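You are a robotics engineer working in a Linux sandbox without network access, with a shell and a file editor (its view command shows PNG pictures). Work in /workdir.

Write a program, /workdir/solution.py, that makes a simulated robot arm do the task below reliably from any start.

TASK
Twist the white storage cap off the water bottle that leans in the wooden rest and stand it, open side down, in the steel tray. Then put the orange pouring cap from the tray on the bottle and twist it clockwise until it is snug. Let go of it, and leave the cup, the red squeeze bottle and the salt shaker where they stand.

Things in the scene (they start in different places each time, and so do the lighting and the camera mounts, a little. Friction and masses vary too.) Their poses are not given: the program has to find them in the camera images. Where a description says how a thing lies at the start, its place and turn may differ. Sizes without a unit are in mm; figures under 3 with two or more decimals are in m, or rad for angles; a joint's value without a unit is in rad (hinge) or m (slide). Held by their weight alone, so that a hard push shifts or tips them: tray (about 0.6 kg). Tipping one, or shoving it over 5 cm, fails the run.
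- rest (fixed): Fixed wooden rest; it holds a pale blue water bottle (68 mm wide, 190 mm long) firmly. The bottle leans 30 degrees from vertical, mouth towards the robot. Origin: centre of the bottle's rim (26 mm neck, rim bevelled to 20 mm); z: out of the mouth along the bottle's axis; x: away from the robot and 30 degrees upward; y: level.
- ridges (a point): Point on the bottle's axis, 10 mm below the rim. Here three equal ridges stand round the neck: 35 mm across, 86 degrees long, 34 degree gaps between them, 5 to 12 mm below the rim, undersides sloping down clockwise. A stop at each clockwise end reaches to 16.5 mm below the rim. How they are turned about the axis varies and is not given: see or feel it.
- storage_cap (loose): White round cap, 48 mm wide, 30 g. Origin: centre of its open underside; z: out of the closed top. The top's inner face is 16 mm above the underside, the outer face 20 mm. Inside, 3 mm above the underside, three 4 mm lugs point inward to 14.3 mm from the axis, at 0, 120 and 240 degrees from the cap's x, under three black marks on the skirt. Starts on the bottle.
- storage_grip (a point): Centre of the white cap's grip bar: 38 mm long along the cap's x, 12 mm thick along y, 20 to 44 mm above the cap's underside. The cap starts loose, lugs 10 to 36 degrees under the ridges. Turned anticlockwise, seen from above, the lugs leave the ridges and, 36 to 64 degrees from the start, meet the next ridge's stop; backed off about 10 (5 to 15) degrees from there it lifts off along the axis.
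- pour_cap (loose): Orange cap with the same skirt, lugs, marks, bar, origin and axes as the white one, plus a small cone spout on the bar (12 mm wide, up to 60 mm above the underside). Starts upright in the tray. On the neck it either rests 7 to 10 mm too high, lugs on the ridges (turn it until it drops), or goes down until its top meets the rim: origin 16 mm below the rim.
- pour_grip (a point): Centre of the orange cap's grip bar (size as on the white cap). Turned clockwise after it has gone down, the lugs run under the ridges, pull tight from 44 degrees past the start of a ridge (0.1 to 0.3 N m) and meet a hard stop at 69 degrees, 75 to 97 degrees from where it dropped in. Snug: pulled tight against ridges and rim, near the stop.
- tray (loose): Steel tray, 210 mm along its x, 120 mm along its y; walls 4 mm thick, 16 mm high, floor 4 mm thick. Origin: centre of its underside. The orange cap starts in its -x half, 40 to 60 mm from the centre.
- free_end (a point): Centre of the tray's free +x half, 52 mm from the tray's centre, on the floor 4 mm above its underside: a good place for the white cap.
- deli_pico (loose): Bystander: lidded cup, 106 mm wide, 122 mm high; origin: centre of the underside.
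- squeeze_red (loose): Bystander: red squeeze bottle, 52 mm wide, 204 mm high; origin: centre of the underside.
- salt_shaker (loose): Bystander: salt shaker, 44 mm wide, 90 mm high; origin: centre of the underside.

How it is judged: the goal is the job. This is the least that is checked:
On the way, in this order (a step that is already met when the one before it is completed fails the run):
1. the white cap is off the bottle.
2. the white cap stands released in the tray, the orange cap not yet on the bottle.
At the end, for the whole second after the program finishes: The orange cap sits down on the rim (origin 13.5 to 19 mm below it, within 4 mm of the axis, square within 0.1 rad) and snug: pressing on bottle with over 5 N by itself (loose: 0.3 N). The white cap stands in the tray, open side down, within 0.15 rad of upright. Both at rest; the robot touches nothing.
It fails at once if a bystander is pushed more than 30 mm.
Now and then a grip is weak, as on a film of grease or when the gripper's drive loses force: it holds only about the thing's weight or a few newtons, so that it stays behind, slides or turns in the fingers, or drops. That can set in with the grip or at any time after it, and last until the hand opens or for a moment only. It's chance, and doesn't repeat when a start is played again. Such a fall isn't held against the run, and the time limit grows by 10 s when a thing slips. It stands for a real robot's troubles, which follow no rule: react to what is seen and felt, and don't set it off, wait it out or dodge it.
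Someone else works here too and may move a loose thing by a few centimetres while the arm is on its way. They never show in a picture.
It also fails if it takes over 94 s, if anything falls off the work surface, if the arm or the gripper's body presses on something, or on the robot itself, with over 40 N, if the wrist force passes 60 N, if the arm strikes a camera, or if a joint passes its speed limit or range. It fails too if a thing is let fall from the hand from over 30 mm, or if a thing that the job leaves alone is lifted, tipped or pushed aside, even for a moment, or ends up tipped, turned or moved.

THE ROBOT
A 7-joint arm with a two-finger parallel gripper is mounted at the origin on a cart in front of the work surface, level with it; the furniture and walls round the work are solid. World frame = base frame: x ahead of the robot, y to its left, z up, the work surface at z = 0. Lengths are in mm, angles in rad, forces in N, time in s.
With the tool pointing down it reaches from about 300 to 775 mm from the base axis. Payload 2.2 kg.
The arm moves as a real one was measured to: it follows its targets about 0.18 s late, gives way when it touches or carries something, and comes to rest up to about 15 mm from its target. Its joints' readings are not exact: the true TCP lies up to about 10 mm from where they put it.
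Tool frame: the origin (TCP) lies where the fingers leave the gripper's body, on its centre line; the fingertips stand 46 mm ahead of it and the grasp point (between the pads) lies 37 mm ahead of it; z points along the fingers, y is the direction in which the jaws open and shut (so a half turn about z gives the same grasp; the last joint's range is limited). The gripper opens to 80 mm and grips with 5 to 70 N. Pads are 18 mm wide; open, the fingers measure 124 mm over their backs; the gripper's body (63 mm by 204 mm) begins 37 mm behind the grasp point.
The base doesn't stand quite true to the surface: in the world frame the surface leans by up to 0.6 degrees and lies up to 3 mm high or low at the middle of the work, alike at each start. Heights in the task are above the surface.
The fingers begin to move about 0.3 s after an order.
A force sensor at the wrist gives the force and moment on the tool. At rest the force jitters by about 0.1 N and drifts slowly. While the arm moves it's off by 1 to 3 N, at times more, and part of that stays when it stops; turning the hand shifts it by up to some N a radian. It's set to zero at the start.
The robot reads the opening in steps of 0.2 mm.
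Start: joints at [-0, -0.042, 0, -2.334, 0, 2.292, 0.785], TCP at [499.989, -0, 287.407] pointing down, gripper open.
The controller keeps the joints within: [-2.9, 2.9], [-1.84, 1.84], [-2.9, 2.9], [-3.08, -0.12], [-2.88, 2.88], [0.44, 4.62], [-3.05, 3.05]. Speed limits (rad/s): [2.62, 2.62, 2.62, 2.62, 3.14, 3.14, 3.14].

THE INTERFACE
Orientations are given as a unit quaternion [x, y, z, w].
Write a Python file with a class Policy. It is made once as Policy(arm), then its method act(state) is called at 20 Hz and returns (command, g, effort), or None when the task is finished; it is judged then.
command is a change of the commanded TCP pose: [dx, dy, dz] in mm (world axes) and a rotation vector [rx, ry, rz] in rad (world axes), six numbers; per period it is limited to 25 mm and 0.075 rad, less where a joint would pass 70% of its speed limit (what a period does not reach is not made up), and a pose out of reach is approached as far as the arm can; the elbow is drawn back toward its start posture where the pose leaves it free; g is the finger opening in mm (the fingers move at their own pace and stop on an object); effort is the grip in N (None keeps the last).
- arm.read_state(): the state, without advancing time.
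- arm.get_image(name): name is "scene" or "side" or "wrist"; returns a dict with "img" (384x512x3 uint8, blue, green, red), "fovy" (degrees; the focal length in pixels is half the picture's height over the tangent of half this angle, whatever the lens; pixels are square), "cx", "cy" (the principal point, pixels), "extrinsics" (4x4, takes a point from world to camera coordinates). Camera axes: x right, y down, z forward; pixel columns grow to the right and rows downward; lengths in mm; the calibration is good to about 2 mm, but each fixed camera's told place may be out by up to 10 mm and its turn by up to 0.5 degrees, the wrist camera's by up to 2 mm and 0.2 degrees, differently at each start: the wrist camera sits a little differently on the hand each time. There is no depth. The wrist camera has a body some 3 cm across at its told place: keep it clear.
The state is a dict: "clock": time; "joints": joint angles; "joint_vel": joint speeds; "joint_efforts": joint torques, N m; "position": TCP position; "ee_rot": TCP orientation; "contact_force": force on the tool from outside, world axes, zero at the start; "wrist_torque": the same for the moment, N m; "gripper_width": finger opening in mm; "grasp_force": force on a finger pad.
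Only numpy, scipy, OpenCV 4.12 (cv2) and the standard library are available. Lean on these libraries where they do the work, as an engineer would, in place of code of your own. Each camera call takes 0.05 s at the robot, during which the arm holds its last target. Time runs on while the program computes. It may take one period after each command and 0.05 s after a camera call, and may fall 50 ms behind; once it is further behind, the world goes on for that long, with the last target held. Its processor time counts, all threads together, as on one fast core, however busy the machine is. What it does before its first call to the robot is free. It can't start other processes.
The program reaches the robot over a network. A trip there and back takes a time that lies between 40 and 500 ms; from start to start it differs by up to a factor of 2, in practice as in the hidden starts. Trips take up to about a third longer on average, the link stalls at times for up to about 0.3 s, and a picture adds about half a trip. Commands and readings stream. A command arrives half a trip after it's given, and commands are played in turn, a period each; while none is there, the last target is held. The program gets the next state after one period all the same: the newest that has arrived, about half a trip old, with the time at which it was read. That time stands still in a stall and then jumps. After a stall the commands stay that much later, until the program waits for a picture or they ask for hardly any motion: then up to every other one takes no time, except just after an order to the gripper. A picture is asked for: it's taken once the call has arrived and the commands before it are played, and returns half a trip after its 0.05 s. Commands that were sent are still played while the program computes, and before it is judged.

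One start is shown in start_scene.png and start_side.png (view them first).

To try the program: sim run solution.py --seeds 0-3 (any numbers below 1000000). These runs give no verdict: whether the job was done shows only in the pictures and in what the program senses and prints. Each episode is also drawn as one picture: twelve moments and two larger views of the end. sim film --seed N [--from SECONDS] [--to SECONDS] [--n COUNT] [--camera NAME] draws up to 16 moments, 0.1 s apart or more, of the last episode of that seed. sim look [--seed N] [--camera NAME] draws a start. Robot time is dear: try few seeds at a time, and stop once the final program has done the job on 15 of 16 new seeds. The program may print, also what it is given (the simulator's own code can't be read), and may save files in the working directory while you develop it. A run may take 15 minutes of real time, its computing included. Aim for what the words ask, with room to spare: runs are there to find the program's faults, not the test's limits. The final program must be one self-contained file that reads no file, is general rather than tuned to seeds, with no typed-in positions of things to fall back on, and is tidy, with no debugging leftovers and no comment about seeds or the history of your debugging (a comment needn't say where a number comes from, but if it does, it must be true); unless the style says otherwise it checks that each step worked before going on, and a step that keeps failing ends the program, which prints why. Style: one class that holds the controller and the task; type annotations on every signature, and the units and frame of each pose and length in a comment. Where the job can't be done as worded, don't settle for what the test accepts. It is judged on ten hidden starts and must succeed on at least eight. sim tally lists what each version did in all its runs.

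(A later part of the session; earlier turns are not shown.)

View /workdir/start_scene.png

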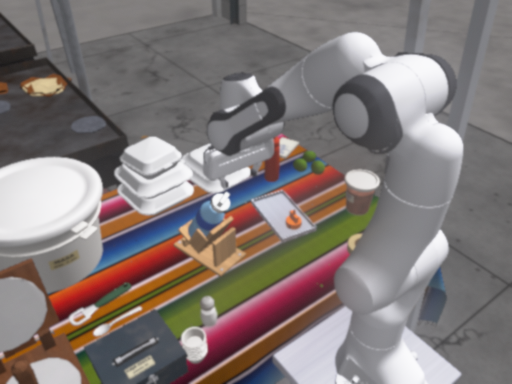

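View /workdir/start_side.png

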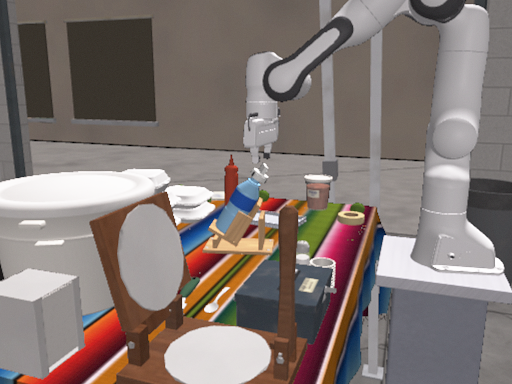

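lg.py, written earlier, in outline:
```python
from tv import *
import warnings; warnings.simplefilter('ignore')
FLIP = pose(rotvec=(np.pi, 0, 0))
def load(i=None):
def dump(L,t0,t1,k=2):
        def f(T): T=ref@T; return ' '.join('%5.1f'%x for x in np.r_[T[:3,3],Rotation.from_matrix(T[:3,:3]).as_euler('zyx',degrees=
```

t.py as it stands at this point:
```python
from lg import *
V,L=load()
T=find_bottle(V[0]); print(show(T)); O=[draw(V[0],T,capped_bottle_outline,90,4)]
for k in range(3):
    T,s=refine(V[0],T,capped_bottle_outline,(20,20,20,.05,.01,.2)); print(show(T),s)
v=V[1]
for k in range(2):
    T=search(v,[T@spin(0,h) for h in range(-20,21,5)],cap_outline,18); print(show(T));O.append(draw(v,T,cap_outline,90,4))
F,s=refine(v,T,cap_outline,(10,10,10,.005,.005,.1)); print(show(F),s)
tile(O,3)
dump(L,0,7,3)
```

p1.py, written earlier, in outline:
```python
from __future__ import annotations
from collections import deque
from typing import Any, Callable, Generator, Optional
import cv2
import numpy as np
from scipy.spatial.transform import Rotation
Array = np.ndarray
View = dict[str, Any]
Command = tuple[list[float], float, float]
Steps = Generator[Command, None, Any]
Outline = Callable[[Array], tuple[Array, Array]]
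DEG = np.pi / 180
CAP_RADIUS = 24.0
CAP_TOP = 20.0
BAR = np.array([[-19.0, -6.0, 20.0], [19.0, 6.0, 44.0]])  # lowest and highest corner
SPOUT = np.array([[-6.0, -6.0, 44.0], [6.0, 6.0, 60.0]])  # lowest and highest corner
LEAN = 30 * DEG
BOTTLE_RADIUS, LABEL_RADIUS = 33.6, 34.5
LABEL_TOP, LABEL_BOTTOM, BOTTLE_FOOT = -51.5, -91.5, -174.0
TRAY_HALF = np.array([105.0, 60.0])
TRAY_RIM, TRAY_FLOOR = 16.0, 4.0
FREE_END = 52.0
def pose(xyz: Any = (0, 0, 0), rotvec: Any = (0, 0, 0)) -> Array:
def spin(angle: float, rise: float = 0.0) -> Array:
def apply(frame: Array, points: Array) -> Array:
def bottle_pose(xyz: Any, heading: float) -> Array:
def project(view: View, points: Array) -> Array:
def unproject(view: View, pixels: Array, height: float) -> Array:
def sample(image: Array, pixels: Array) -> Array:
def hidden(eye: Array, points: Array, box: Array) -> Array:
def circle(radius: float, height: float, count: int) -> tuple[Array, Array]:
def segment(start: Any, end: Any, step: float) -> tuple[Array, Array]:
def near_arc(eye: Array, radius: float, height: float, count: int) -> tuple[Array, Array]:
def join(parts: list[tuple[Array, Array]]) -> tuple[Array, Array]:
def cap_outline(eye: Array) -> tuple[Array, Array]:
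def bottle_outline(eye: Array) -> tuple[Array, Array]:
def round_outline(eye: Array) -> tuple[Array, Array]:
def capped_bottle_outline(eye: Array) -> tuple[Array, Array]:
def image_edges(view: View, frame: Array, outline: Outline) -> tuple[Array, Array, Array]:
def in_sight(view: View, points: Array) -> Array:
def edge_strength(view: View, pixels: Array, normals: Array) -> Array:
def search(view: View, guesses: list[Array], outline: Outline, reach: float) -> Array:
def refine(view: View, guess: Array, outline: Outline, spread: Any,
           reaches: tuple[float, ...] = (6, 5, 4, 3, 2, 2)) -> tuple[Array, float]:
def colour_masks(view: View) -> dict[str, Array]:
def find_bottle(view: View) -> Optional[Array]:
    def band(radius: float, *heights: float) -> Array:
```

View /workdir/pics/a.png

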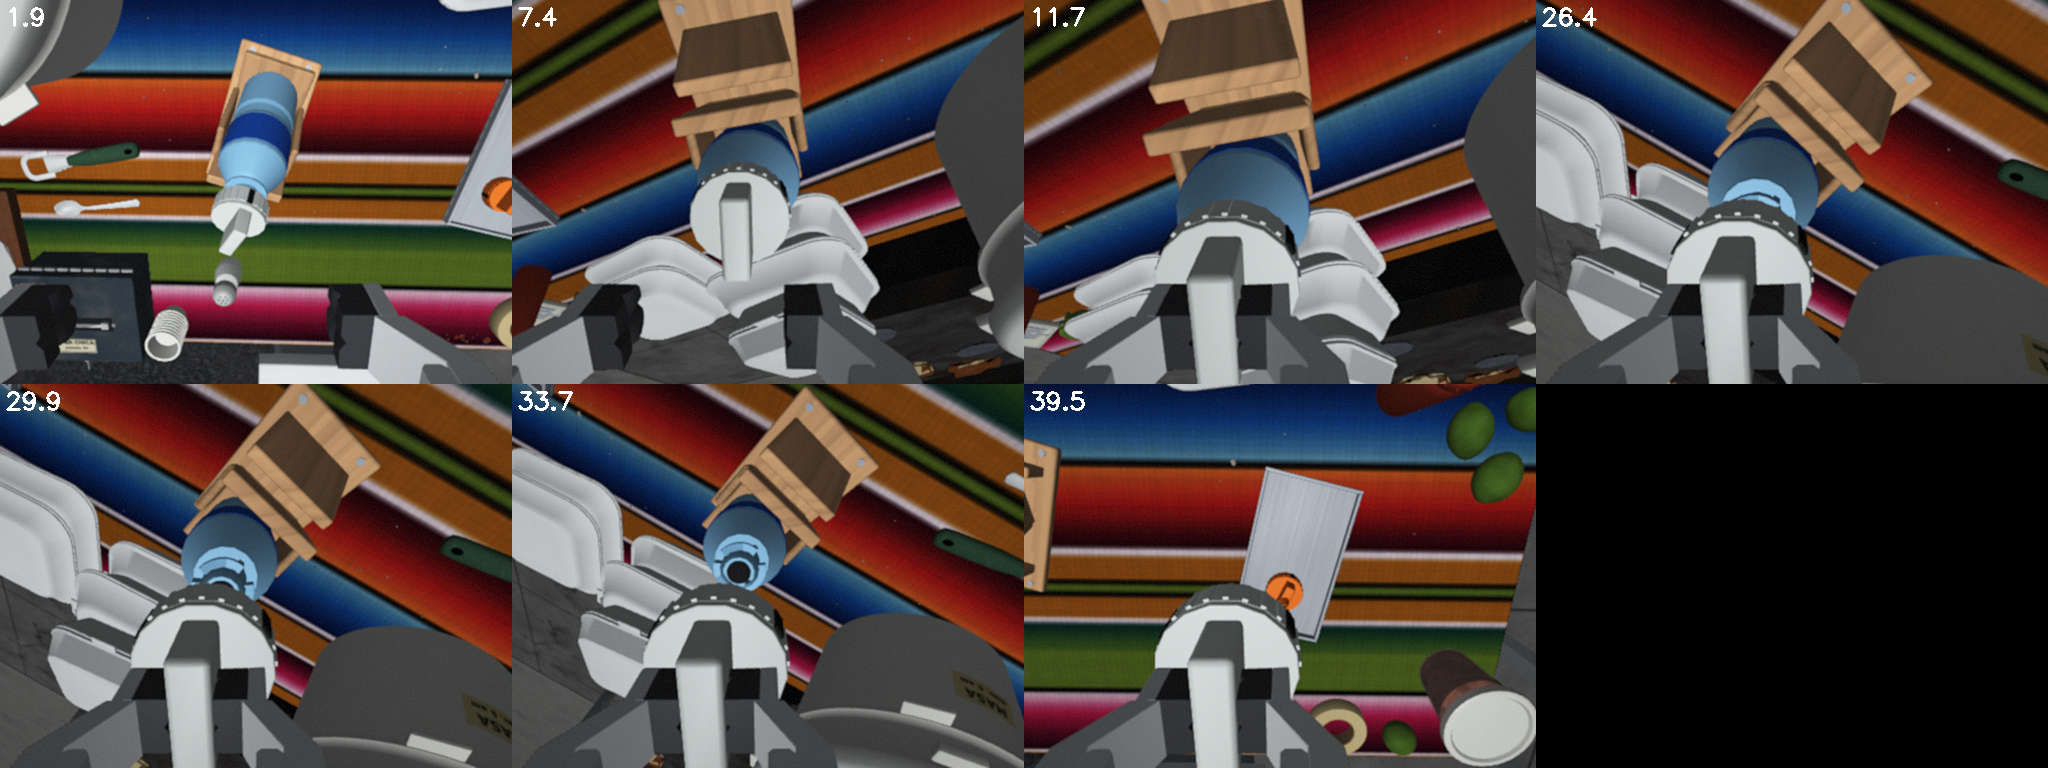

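```bash
cd /workdir; cat > fr.py <<'E'
from lg import *
DH=[(0,333,0),(0,0,-90),(0,316,90),(82.5,0,90),(-82.5,384,-90),(0,0,90),(88,0,90)]
def chain(q):
    T=np.eye(4);F=[]
    for (a,d,al),x in zip(DH,q):
        T=T@pose((a,0,0),(al*DEG,0,0))@spin(x,d);F.append(T)
    return np.array(F)
def jac(q,p):
    F=chain(q); z=F[:,:3,2]; return np.vstack([np.cross(z,p-F[:,:3,3]).T,z.T])
def diff(a,b): return np.r_[a[:3,3]-b[:3,3],Rotation.from_matrix(a[:3,:3]@b[:3,:3].T).as_rotvec()]
def shifted(f,c):
    o=pose(f[:3,3]+c[:3],c[3:]); o[:3,:3]=o[:3,:3]@f[:3,:3]; return o
def series(L):
    t=np.array([l[0]['clock'] for l in L]);q=np.array([l[0]['joints'] for l in L]);v=np.array([l[0]['joint_vel'] for l in L])
    H=[pose(l[0]['position'],Rotation.from_quat(l[0]['ee_rot']).as_rotvec()) for l in L]
    C=[shifted(l[1],l[2]) for l in L]
    return t,q,v,H,C
if __name__=='__main__':
    V,L=load(); t,q,v,H,C=series(L)
    print(np.linalg.inv(chain(q[0])[-1])@H[0],np.linalg.inv(chain(q[300])[-1])@H[300])
    im,lg=pickle.load(open('d/q.pkl','rb'))
    L2=[(s,pose(p,Rotation.from_quat(r).as_rotvec()),np.zeros(6)) for s,p,r in lg]
    W=np.array([1,1,1,300,300,300.])
    A=[];B=[];X=[]
    for LL in (L,L2):
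        t,q,v,H,C=series(LL); sg=np.zeros(7); anchor=q[0].copy()
        for i in range(12,len(t)):
            m=np.abs(q[i]-anchor)>.0015; sg[m]=np.sign(q[i]-anchor)[m]; anchor[m]=q[i][m]
            if np.abs(diff(C[i],C[i-12])*W).max()<.01 and np.abs(diff(C[i+1 if i+1<len(t) else i],C[i])*W).max()>.01 and np.abs(LL[i][0]['grasp_force'])>=0:
                J=jac(q[i],H[i][:3,3]); e=diff(C[i],H[i]); s=np.linalg.pinv(J)@e
                print('%.1f'%t[i],(s*1000).round(1),sg.astype(int),LL[i][0]['joint_efforts'].round(1))
E
python3 fr.py
```

```text
[[  0.71   0.71  -0.    -0.  ]
 [ -0.71   0.71  -0.    -0.  ]
 [  0.     0.     1.   173.  ]
 [  0.     0.     0.     1.  ]] [[  0.71   0.71   0.     0.  ]
 [ -0.71   0.71   0.     0.  ]
 [ -0.    -0.     1.   173.  ]
 [  0.     0.     0.     1.  ]]
1.9 [  4.9  15.3  -0.8  36.1 -16.  -29.   24.8] [ 1  1 -1  1 -1 -1  1] [  0.5 -35.2   0.1  25.2   0.    1.9   0.5]
7.3 [ -6.3 -26.2  -5.4 -21.5 -25.6  22.1 -10.8] [ 1 -1 -1 -1 -1  1 -1] [ -0.9 -25.9  -0.5  20.6   0.2   3.1  -0.5]
9.2 [  0.4  11.7  -3.3  17.7 -38.4  13.3  40.1] [-1  1 -1  1 -1  1  1] [  0.6 -27.8  -0.4  21.1   0.2   3.    0.5]
9.8 [  0.8  17.4  -3.6  21.6 -39.5  14.2  42.9] [ 1  1 -1  1 -1  1  1] [  0.5 -27.8  -0.4  21.2   0.2   2.9   0.5]
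11.7 [  0.9  16.5  -3.5  21.  -35.   14.3  40.2] [ 1  1 -1  1 -1  1  1] [  0.5 -28.   -0.5  21.1   0.4   2.9   0.5]
12.6 [ -0.9  27.8  -5.7  26.  -40.5  20.5  43.2] [ 1  1 -1  1 -1  1  1] [  0.2 -27.1  -0.8  20.9   0.2   3.    0.5]
13.3 [  0.4  16.3  -3.2  20.7 -29.3  14.6  34.6] [ 1  1 -1  1 -1  1  1] [  0.5 -28.1  -0.6  21.1   0.6   2.9   0.4]
14.1 [  2.8  14.6  -1.9  14.2 -37.4  15.8  45.3] [ 1  1 -1  1 -1  1  1] [  1.  -27.8   0.   20.3   0.2   2.9   0.5]
14.8 [  0.   16.2  -3.2  20.6 -26.6  15.   30.5] [ 1  1 -1  1 -1  1  1] [  0.4 -28.1  -0.6  21.1   0.7   3.    0.4]
24.4 [  2.  -31.3   2.  -17.7  18.8 -12.8 -27. ] [ 1 -1  1 -1  1 -1 -1] [ -0.1 -29.5   0.8  20.1   1.9   1.9  -0.5]
25.5 [  0.8 -28.8  -2.  -15.7  16.5  -8.7 -28.3] [-1 -1  1 -1  1 -1 -1] [ -1.  -27.8   0.7  20.3   1.9   2.   -0.5]
26.3 [  0.6 -26.2  -2.3 -15.3  15.2  -2.2 -27.1] [-1 -1  1 -1  1 -1 -1] [ -0.9 -27.6   0.7  20.3   1.9   2.2  -0.5]
28.1 [  3.6 -27.9  -2.6 -14.2  16.7  -8.8 -26.7] [-1 -1  1 -1  1 -1 -1] [ -0.6 -26.    0.4  21.    1.8   2.1  -0.5]
29.1 [  3.  -30.9  -4.3 -16.1  14.5  -8.9 -26.6] [-1 -1  1 -1  1 -1 -1] [ -1.  -25.5   0.3  21.2   1.8   2.1  -0.5]
29.8 [  2.9 -33.1  -4.4 -17.9  13.5  -6.9 -25.9] [-1 -1  1 -1  1 -1 -1] [ -0.9 -25.6   0.3  21.2   1.8   2.2  -0.5]
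31.5 [  7.1 -26.   -4.6 -12.   16.4  -8.2 -25.6] [ 1 -1  1 -1  1 -1 -1] [ -0.2 -23.   -0.2  22.    1.7   2.2  -0.5]
32.4 [  6.8 -31.2  -5.3 -14.9  14.6 -10.6 -25.2] [ 1 -1  1 -1  1 -1 -1] [ -0.5 -22.8  -0.4  22.1   1.8   2.1  -0.5]
33.0 [  5.2 -33.5  -6.1 -16.3  11.8 -10.7 -24.3] [-1 -1  1 -1  1 -1 -1] [ -0.9 -22.7  -0.4  22.    1.8   2.1  -0.5]
33.7 [  5.1 -33.   -6.1 -16.1  10.9  -9.5 -23.7] [-1 -1  1 -1  1 -1 -1] [ -0.9 -22.6  -0.4  22.    1.7   2.2  -0.5]
2.0 [  3.9  16.   -0.1  36.6 -11.7 -29.6  25.8] [ 1  1  1  1  0 -1  1] [  0.5 -34.3  -0.2  25.1   0.2   1.9   0.5]
4.8 [ -8.  -25.2   4.2 -20.8 -21.5  20.3  30.6] [-1 -1  1 -1 -1  1  1] [ -0.8 -21.9  -1.5  22.1   0.1   3.2   0.5]
5.6 [ -9.  -25.1   3.6 -21.6 -21.   22.2  29.9] [-1 -1  1 -1 -1  1  1] [ -0.8 -21.   -1.8  22.1   0.1   3.2   0.5]
6.4 [ -8.9 -24.7   2.2 -21.  -19.3  22.8  27.4] [-1 -1  1 -1 -1  1  1] [ -0.8 -21.   -2.3  22.1   0.1   3.2   0.5]
9.1 [ -5.9  18.1   3.2  19.9 -19.5  14.8  28.6] [-1  1 -1  1 -1  1  1] [  0.5 -22.3  -1.6  22.7   0.2   3.1   0.5]
9.8 [ -4.6  17.7   3.3  20.3 -19.4  14.1  29.5] [ 1  1 -1  1 -1  1  1] [  0.6 -23.1  -1.4  22.7   0.2   3.1   0.5]
10.6 [ -4.7  17.2   3.2  20.1 -19.4  13.   29.3] [ 1  1 -1  1 -1  1  1] [  0.5 -23.1  -1.4  22.7   0.2   3.1   0.5]
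13.4 [  0.2  -0.   -0.2   2.   -6.4  -8.1 -17.7] [ 1  1 -1  1 -1  1 -1] [  0.2 -23.5  -0.5  20.7   0.5   2.1  -0.5]
14.2 [ -0.9   0.    0.8   3.9 -12.8 -13.9 -14.2] [ 1  1 -1  1 -1 -1 -1] [ -0.2 -23.6  -0.1  20.8   0.3   1.9  -0.5]
14.9 [ -1.8  -0.    1.6   5.9 -17.9 -15.7 -10.6] [ 1  1 -1  1 -1 -1 -1] [ -0.6 -23.7   0.3  21.    0.1   1.9  -0.5]
17.7 [ -0.6   0.3   0.    2.6 -11.   -4.  -14. ] [ 1  1 -1  1 -1 -1 -1] [  0.1 -23.8  -0.1  20.9   0.6   2.2  -0.5]
18.4 [ -2.6   0.4   1.2   5.3 -21.9  -7.7  -8.8] [ 1  1 -1  1 -1 -1 -1] [ -0.6 -23.9   0.5  21.1   0.2   2.1  -0.5]
19.2 [ -4.    0.6   1.4   7.7 -26.1 -10.7  -4.6] [-1  1  1  1 -1 -1 -1] [ -1.  -24.    0.4  21.4   0.1   2.   -0.4]
22.5 [ -0.8  16.6   0.   31.9   9.3 -27.5  18.7] [-1 -1 -1  1  1 -1  1] [ -1.  -24.    0.7  24.6   1.4   1.9   0.5]
25.4 [-0.5  4.2 -0.3  4.  14.5 12.4 15.5] [-1  1 -1 -1  1  1  1] [ -1.  -29.2   0.7  21.2   1.3   2.9   0.5]
26.2 [-0.4  8.3 -0.1  7.7 15.6 12.4 16.5] [-1  1  1 -1  1  1  1] [ -1.  -29.    0.7  21.3   1.3   3.    0.5]
29.2 [-4.5  4.5  4.5  0.7 20.8 16.3  7.3] [-1  1  1 -1  1  1  1] [ -1.1 -33.4   0.5  17.2   1.    3.    0.5]
29.9 [-5.1  6.8  5.9  1.3 23.9 18.1  7.6] [-1  1  1 -1  1  1  1] [ -1.  -33.3   0.7  17.1   1.2   3.    0.5]
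```

```bash
cd /workdir; cat > fr2.py <<'E'
from fr import *
from scipy.optimize import least_squares
im,lg=pickle.load(open('d/q.pkl','rb'))
L2=[(s,pose(p,Rotation.from_quat(r).as_rotvec()),np.zeros(6)) for s,p,r in lg]
W=np.array([1,1,1,300,300,300.]); D=[]
for LL in [load(i)[1] for i in range(-len(glob.glob('d/r*')),0)]+[L2]:
    t,q,v,H,C=series(LL); sg=np.zeros(7); anchor=q[0].copy(); last=np.zeros(7)
    for i in range(12,len(t)-1):
        m=np.abs(q[i]-anchor)>.003; sg[m]=np.sign(q[i]-anchor)[m]; anchor[m]=q[i][m]
        if np.abs(diff(C[i],C[i-12])*W).max()<.01 and np.abs(diff(C[i+1],C[i])*W).max()>.01 and not(LL[i][0]['grasp_force']>0 and t[i]<24):
            D.append((q[i],H[i][:3,3],diff(C[i],H[i]),sg.copy(),LL[i][0]['joint_efforts']))
Kq=np.array([40,30,50,25,35,25,10.]);Kx=np.array([750,750,750,15,15,15.]); S=np.array([1e-3]*3+[1]*3)
JJ=[(jac(d[0],d[1])*S[:,None],jac(d[0],chain(d[0])[-1]@[0,0,107,1][:4] if 0 else (chain(d[0])[-1]@[0,0,107,1])[:3])*S[:,None]) for d in D]
def res(x,fl):
    r=[]
    for d,(J,Jf) in zip(D,JJ):
        Jk=Jf if fl else J
        K=Jk.T@np.diag(Kx*np.repeat(x[14:16],3))@Jk+np.diag(Kq*x[16])
        r.append((J@np.linalg.solve(K,x[:7]*d[3])/S+x[7:13]/W-d[2])*W)
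    return np.r_[np.ravel(r),(x[14:17]-1)*np.array([3,3,3]),x[13]]
for fl in (0,1):
    o=least_squares(res,np.r_[np.ones(7)*.7,np.zeros(7),1,1,1],args=(fl,),loss='soft_l1'); print(o.cost,o.x)
    r=res(o.x,fl)[:-4].reshape(-1,6); print(np.median(np.abs(r),0),np.median(np.abs([d[2]*W for d in D]),0))
print(r.round(1))
E
python3 fr2.py
```

```text
129.78064487045575 [ 0.24  1.45  0.12  0.75  0.83  0.53  0.53  0.4  -1.04  4.04  0.23 -2.71 -0.12 -0.    0.77  0.93  1.2 ]
[1.31 0.8  0.77 0.63 0.63 0.57] [4.13 2.59 4.18 2.11 1.71 3.1 ]
127.01927164203485 [ 0.25  1.83  0.12  0.7   0.71  0.41  0.47  0.38 -0.8   4.09  0.32 -2.74 -0.07 -0.    1.04  0.82  1.08]
[0.63 0.7  0.86 0.89 0.7  0.39] [4.13 2.59 4.18 2.11 1.71 3.1 ]
[[ 0.4 -0.  -2.2  3.7 -0.1 -0.7]
 [-0.5  1.9  1.3  0.2  1.2 -0.7]
 [-0.9 -1.6 -1.7  0.9  2.  -1.3]
 [-2.  -1.6 -0.3  0.4  1.7 -1. ]
 [ 0.6 -0.5 -1.   4.2 -2.3 -9.5]
 [-0.6  0.7 -0.2 -0.6  0.3  0. ]
 [-0.7 -0.7  0.4 -1.6  0.6 -0.9]
 [-0.  -1.1 -0.1 -0.6  0.1 -0.2]
 [ 0.2  0.3 -0.6 -0.3  0.5  0.1]
 [ 0.6  0.3 -1.  -0.5  1.1 -0.2]
 [-0.2 -1.5  0.2 -0.6  0.1 -0.4]
 [ 0.6 -0.2 -0.7 -0.   0.5  0.1]
 [ 0.6  1.2 -1.1  0.4  1.   0.5]
 [ 0.8  0.4 -1.   0.2  1.   0.2]
 [ 0.1 -0.5 -2.2  2.6 -0.7 -0. ]
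 [ 0.1 -0.4  1.6 -0.6 -0.2  0.1]
 [ 0.   0.1  2.  -0.9 -0.2  0.1]
 [-0.4  0.5  1.8 -1.2 -0.3  0.1]
 [-1.6 -2.1 -0.5 -1.4  0.2 -0.4]
 [-1.7 -2.1 -0.7 -1.4  0.4 -0.3]
 [-1.5 -1.8 -0.7 -1.2  0.3 -0.2]
 [ 5.7  2.3  1.6  3.1 -4.2  2.4]
 [ 5.4  3.   1.3  5.  -4.   2.8]
 [ 4.1  2.   0.6  1.7 -0.8  0.7]
 [ 4.4  0.7  1.1 -1.4 -0.6 -0.4]
 [ 3.6  1.4  0.3  0.6  0.6 -0.5]
 [ 3.   1.8 -0.4  1.2  1.1  0.4]
 [-7.6 -0.3  3.2  1.6 -5.1  0.4]
 [-0.6 -0.3 -0.4  0.1 -0.7  0.6]
 [-1.6  0.2  0.1  0.  -0.8  1.2]
 [-0.3 -0.1  0.7 -0.8 -0.9  0.3]
 [-0.5 -0.4  1.5 -1.3 -0.8  1.1]]
```

```bash
cd /workdir; cat > t.py <<'E'
from lg import *
V,L=load()
GRIP=spin(0,70)@FLIP; O=[]
T=find_bottle(V[0])@spin(0); T=search(V[1],[T],cap_outline,18); T,s=refine(V[1],T,cap_outline,(10,10,10,.005,.005,.1));print(show(T),s)
for v in V[2:]:
    g=v['hand']@np.linalg.inv(GRIP)
    F,s=refine(v,search(v,[g],cap_outline,4),cap_outline,(5,3,5,.005,.1,.01)); D=np.linalg.inv(g)@F; print(D[:3,3],Rotation.from_matrix(D[:3,:3]).as_rotvec()/DEG,s, (np.linalg.inv(T)@F)[:3,3])
    O.append(draw(v,F,cap_outline,100,4))
O=O[:1]+O[-1:]
v=V[5]
o=lambda e:join([circle(10,16,30),circle(13,13,30),circle(21,-8,40),bottle_outline(e)])
O.append(draw(v,T,o,50,8)); O.append(draw(v,T,lambda e:circle(1,16,3),50,8))
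tile(O,2)
E
python3 t.py
```

View /workdir/pics/a.png

```text
[0.44, 0.94, 0.94, 0.91, 0.94, 0.58] 0.9531914893617022
[545.32 173.7  205.09] zyz [163.29  30.51 171.09] 0.8880597014925373
[ 1.21 -1.28  0.08] [ 0.01 -1.14 -0.05] 0.9310344827586207 [-1.07  1.29  0.06]
[ 1.04 -1.32 -0.3 ] [ 0.03 -0.94 -0.26] 0.9322033898305084 [-1.6  -0.96 35.52]
[ 1.05 -1.35 -0.16] [ 0.04 -0.94 -0.28] 0.9661016949152542 [-1.81 -0.07 69.48]
[ 1.16 -1.29 -0.52] [ 0.03 -1.45 -0.24] 0.9166666666666666 [ -1.95  -0.45 109.69]
[ 1.24 -1.18  0.13] [ 0.09 -1.   -0.29] 0.9122807017543859 [ 228.11 -286.84   32.85]
```

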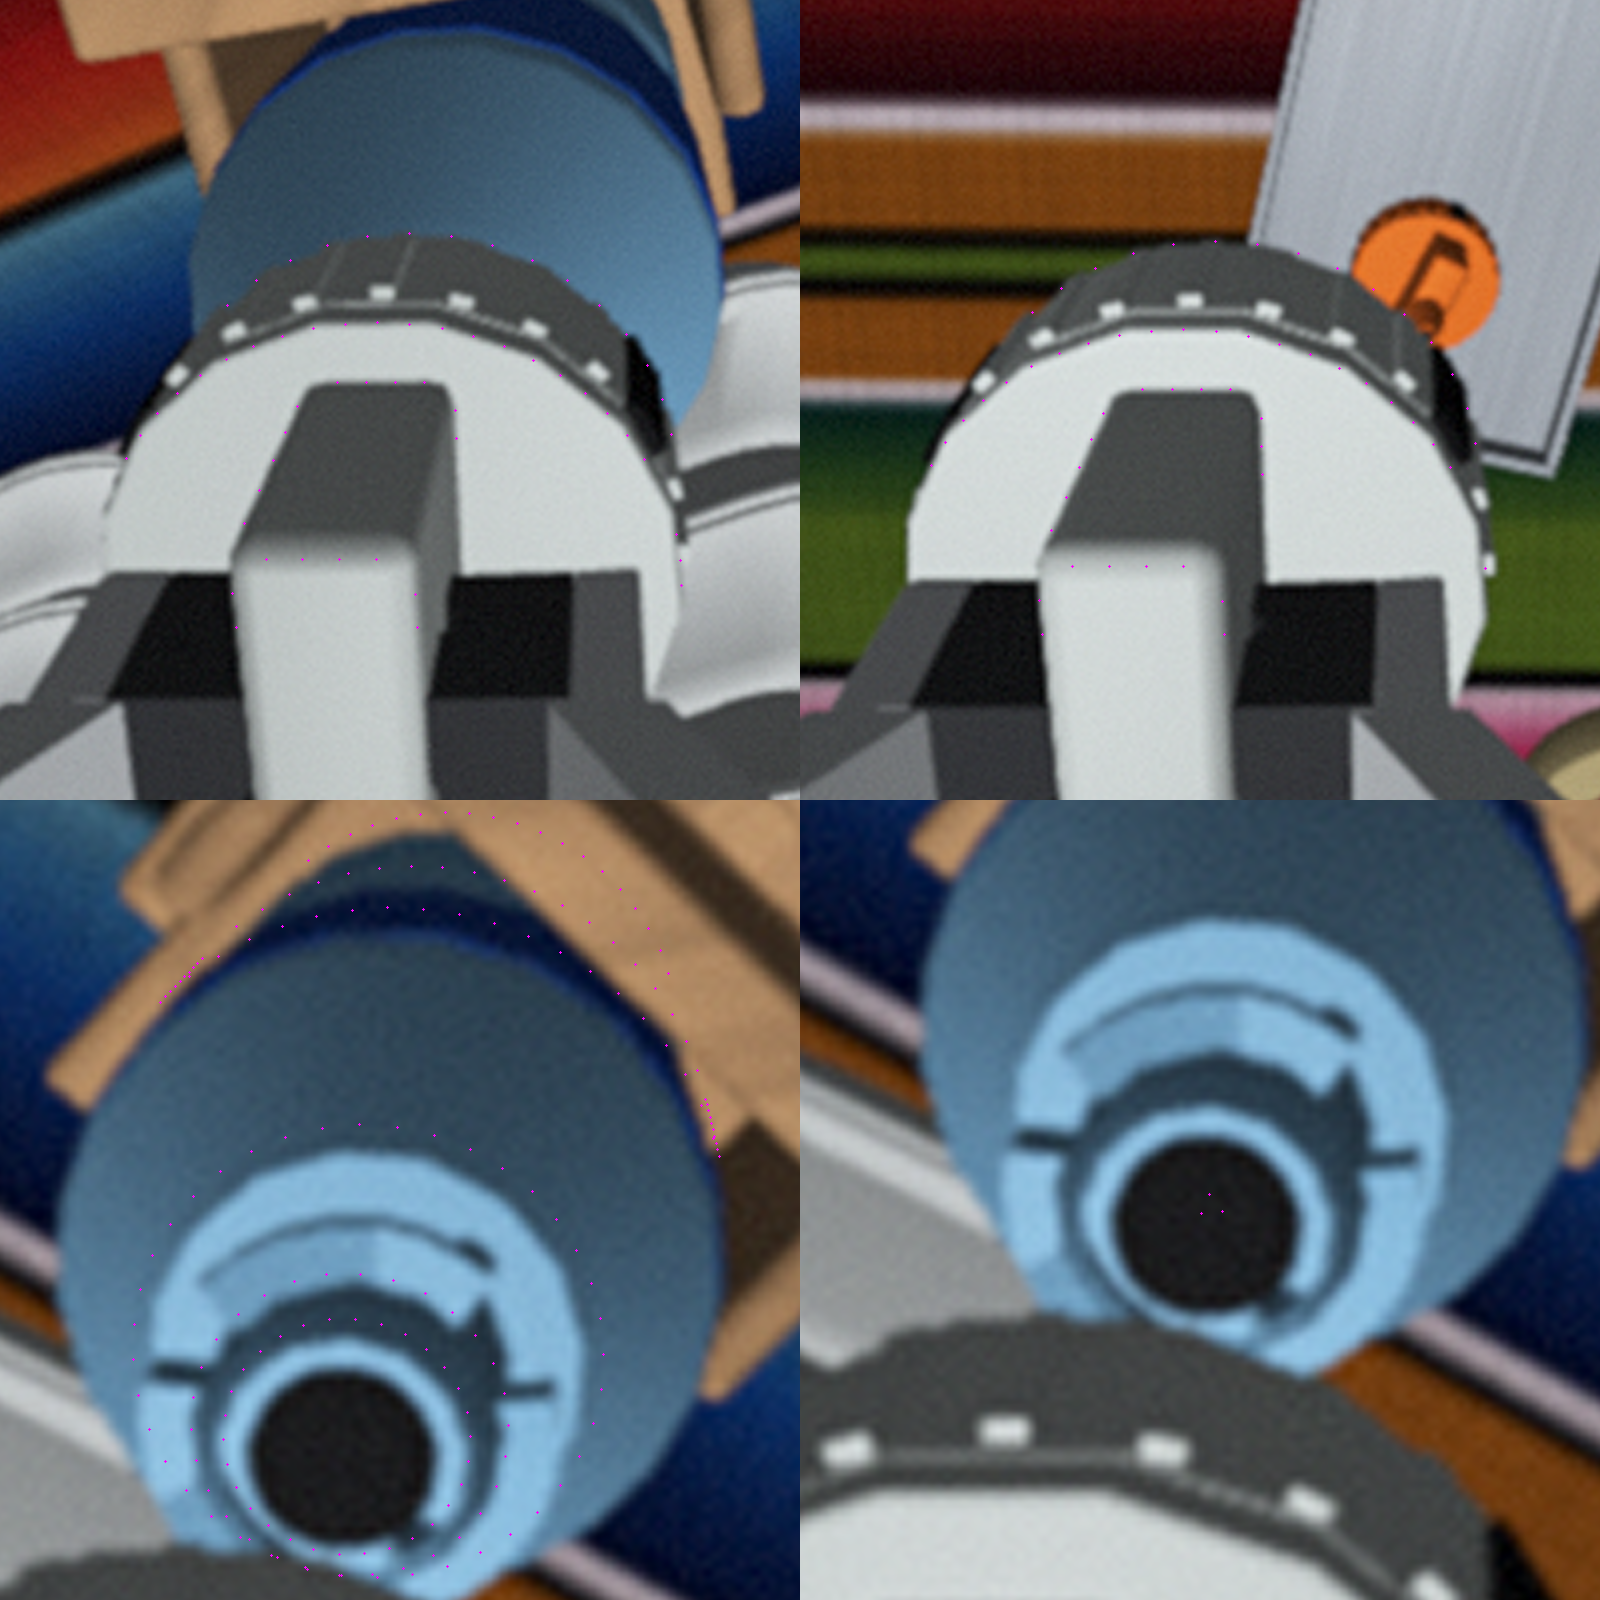

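```bash
cd /workdir; cat > t.py <<'E'
from lg import *
V,L=load()
T=find_bottle(V[0])@spin(0); T=search(V[1],[T],cap_outline,18); T,s=refine(V[1],T,cap_outline,(10,10,10,.005,.005,.1))
def peak(v,T,mkf,vals):
    sc=[]
    for x in vals:
        _,px,n=image_edges(v,T,mkf(x)); px,n=px[px[:,1]<198],n[px[:,1]<198]; sc.append(edge_strength(v,px[:,None],n).mean() if len(px) else 0)
    return np.array(sc)
v=V[5]; o=lambda e:join([circle(7.5,16,30),circle(10,16,30)])
F,s=refine(v,search(v,[T],o,8),o,(10,10,.3,.002,.002,.01)); print((np.linalg.inv(T)@F)[:3,3],s)
r=np.arange(6,12,.2); print(np.c_[r,peak(v,F,lambda r:(lambda e:circle(r,16,60)),r)].T)
G=[(r,h) for r in np.arange(18,23,.25) for h in np.arange(-16,0,.5)]
sc=peak(v,F,lambda x:(lambda e:circle(*x,60)),G); print([(G[i],sc[i].round()) for i in np.argsort(-sc)[:4]])
from fr import *
import p1; exec(open('p2.py').read(),p1.__dict__)
for l in L[::60]:
    H=pose(l[0]['position'],Rotation.from_quat(l[0]['ee_rot']).as_rotvec()); _,tw,m=p1.swing_twist(H@FLIP); print(round(m-tw,2),l[0]['joints'])
E
python3 t.py
```

```text
[0.44, 0.94, 0.94, 0.91, 0.94, 0.58] 0.9531914893617022
[1.17 1.06 0.4 ] 0.9666666666666667
[[ 6.    6.2   6.4   6.6   6.8   7.    7.2   7.4   7.6   7.8   8.    8.2   8.4   8.6   8.8   9.    9.2   9.4   9.6   9.8  10.   10.2  10.4  10.6
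  10.8  11.   11.2  11.4  11.6  11.8 ]
 [ 3.74  7.86 13.71 21.61 30.22 38.88 46.39 50.87 51.81 49.57 43.52 35.69 24.73 13.24  5.9   9.89 18.9  25.73 30.72 33.19 33.84 32.37 29.4  24.67
  19.79 14.49 10.8   9.53  9.98 11.5 ]]
[((np.float64(19.5), np.float64(-10.5)), np.float32(25.0)), ((np.float64(19.5), np.float64(-11.0)), np.float32(25.0)), ((np.float64(19.5), np.float64(-10.0)), np.float32(25.0)), ((np.float64(19.25), np.float64(-12.0)), np.float32(25.0))]
0.79 [-0.   -0.04  0.   -2.34  0.    2.29  0.79]
0.88 [ 0.21  0.15  0.09 -1.71 -0.03  1.88  0.87]
-0.89 [ 0.29 -0.08  0.08 -2.43 -0.71  2.65 -0.92]
-0.96 [ 0.27  0.04  0.05 -2.39 -0.87  2.75 -0.82]
-0.96 [ 0.35  0.05 -0.02 -2.39 -0.88  2.75 -0.81]
-1.23 [ 0.37  0.05 -0.04 -2.39 -0.88  2.75 -1.08]
-1.9 [ 0.37  0.05 -0.04 -2.39 -0.89  2.75 -1.75]
-1.89 [ 0.38  0.05 -0.05 -2.38 -0.89  2.75 -1.74]
-1.84 [ 0.38 -0.   -0.03 -2.39 -0.84  2.72 -1.75]
-1.8 [ 0.35 -0.12  0.05 -2.44 -0.72  2.64 -1.85]
-1.76 [ 0.32 -0.22  0.12 -2.46 -0.61  2.56 -1.93]
-1.76 [ 0.28 -0.25  0.14 -2.47 -0.54  2.55 -1.95]
-0.03 [-0.14 -0.01 -0.04 -2.04 -0.02  2.13 -0.05]
```

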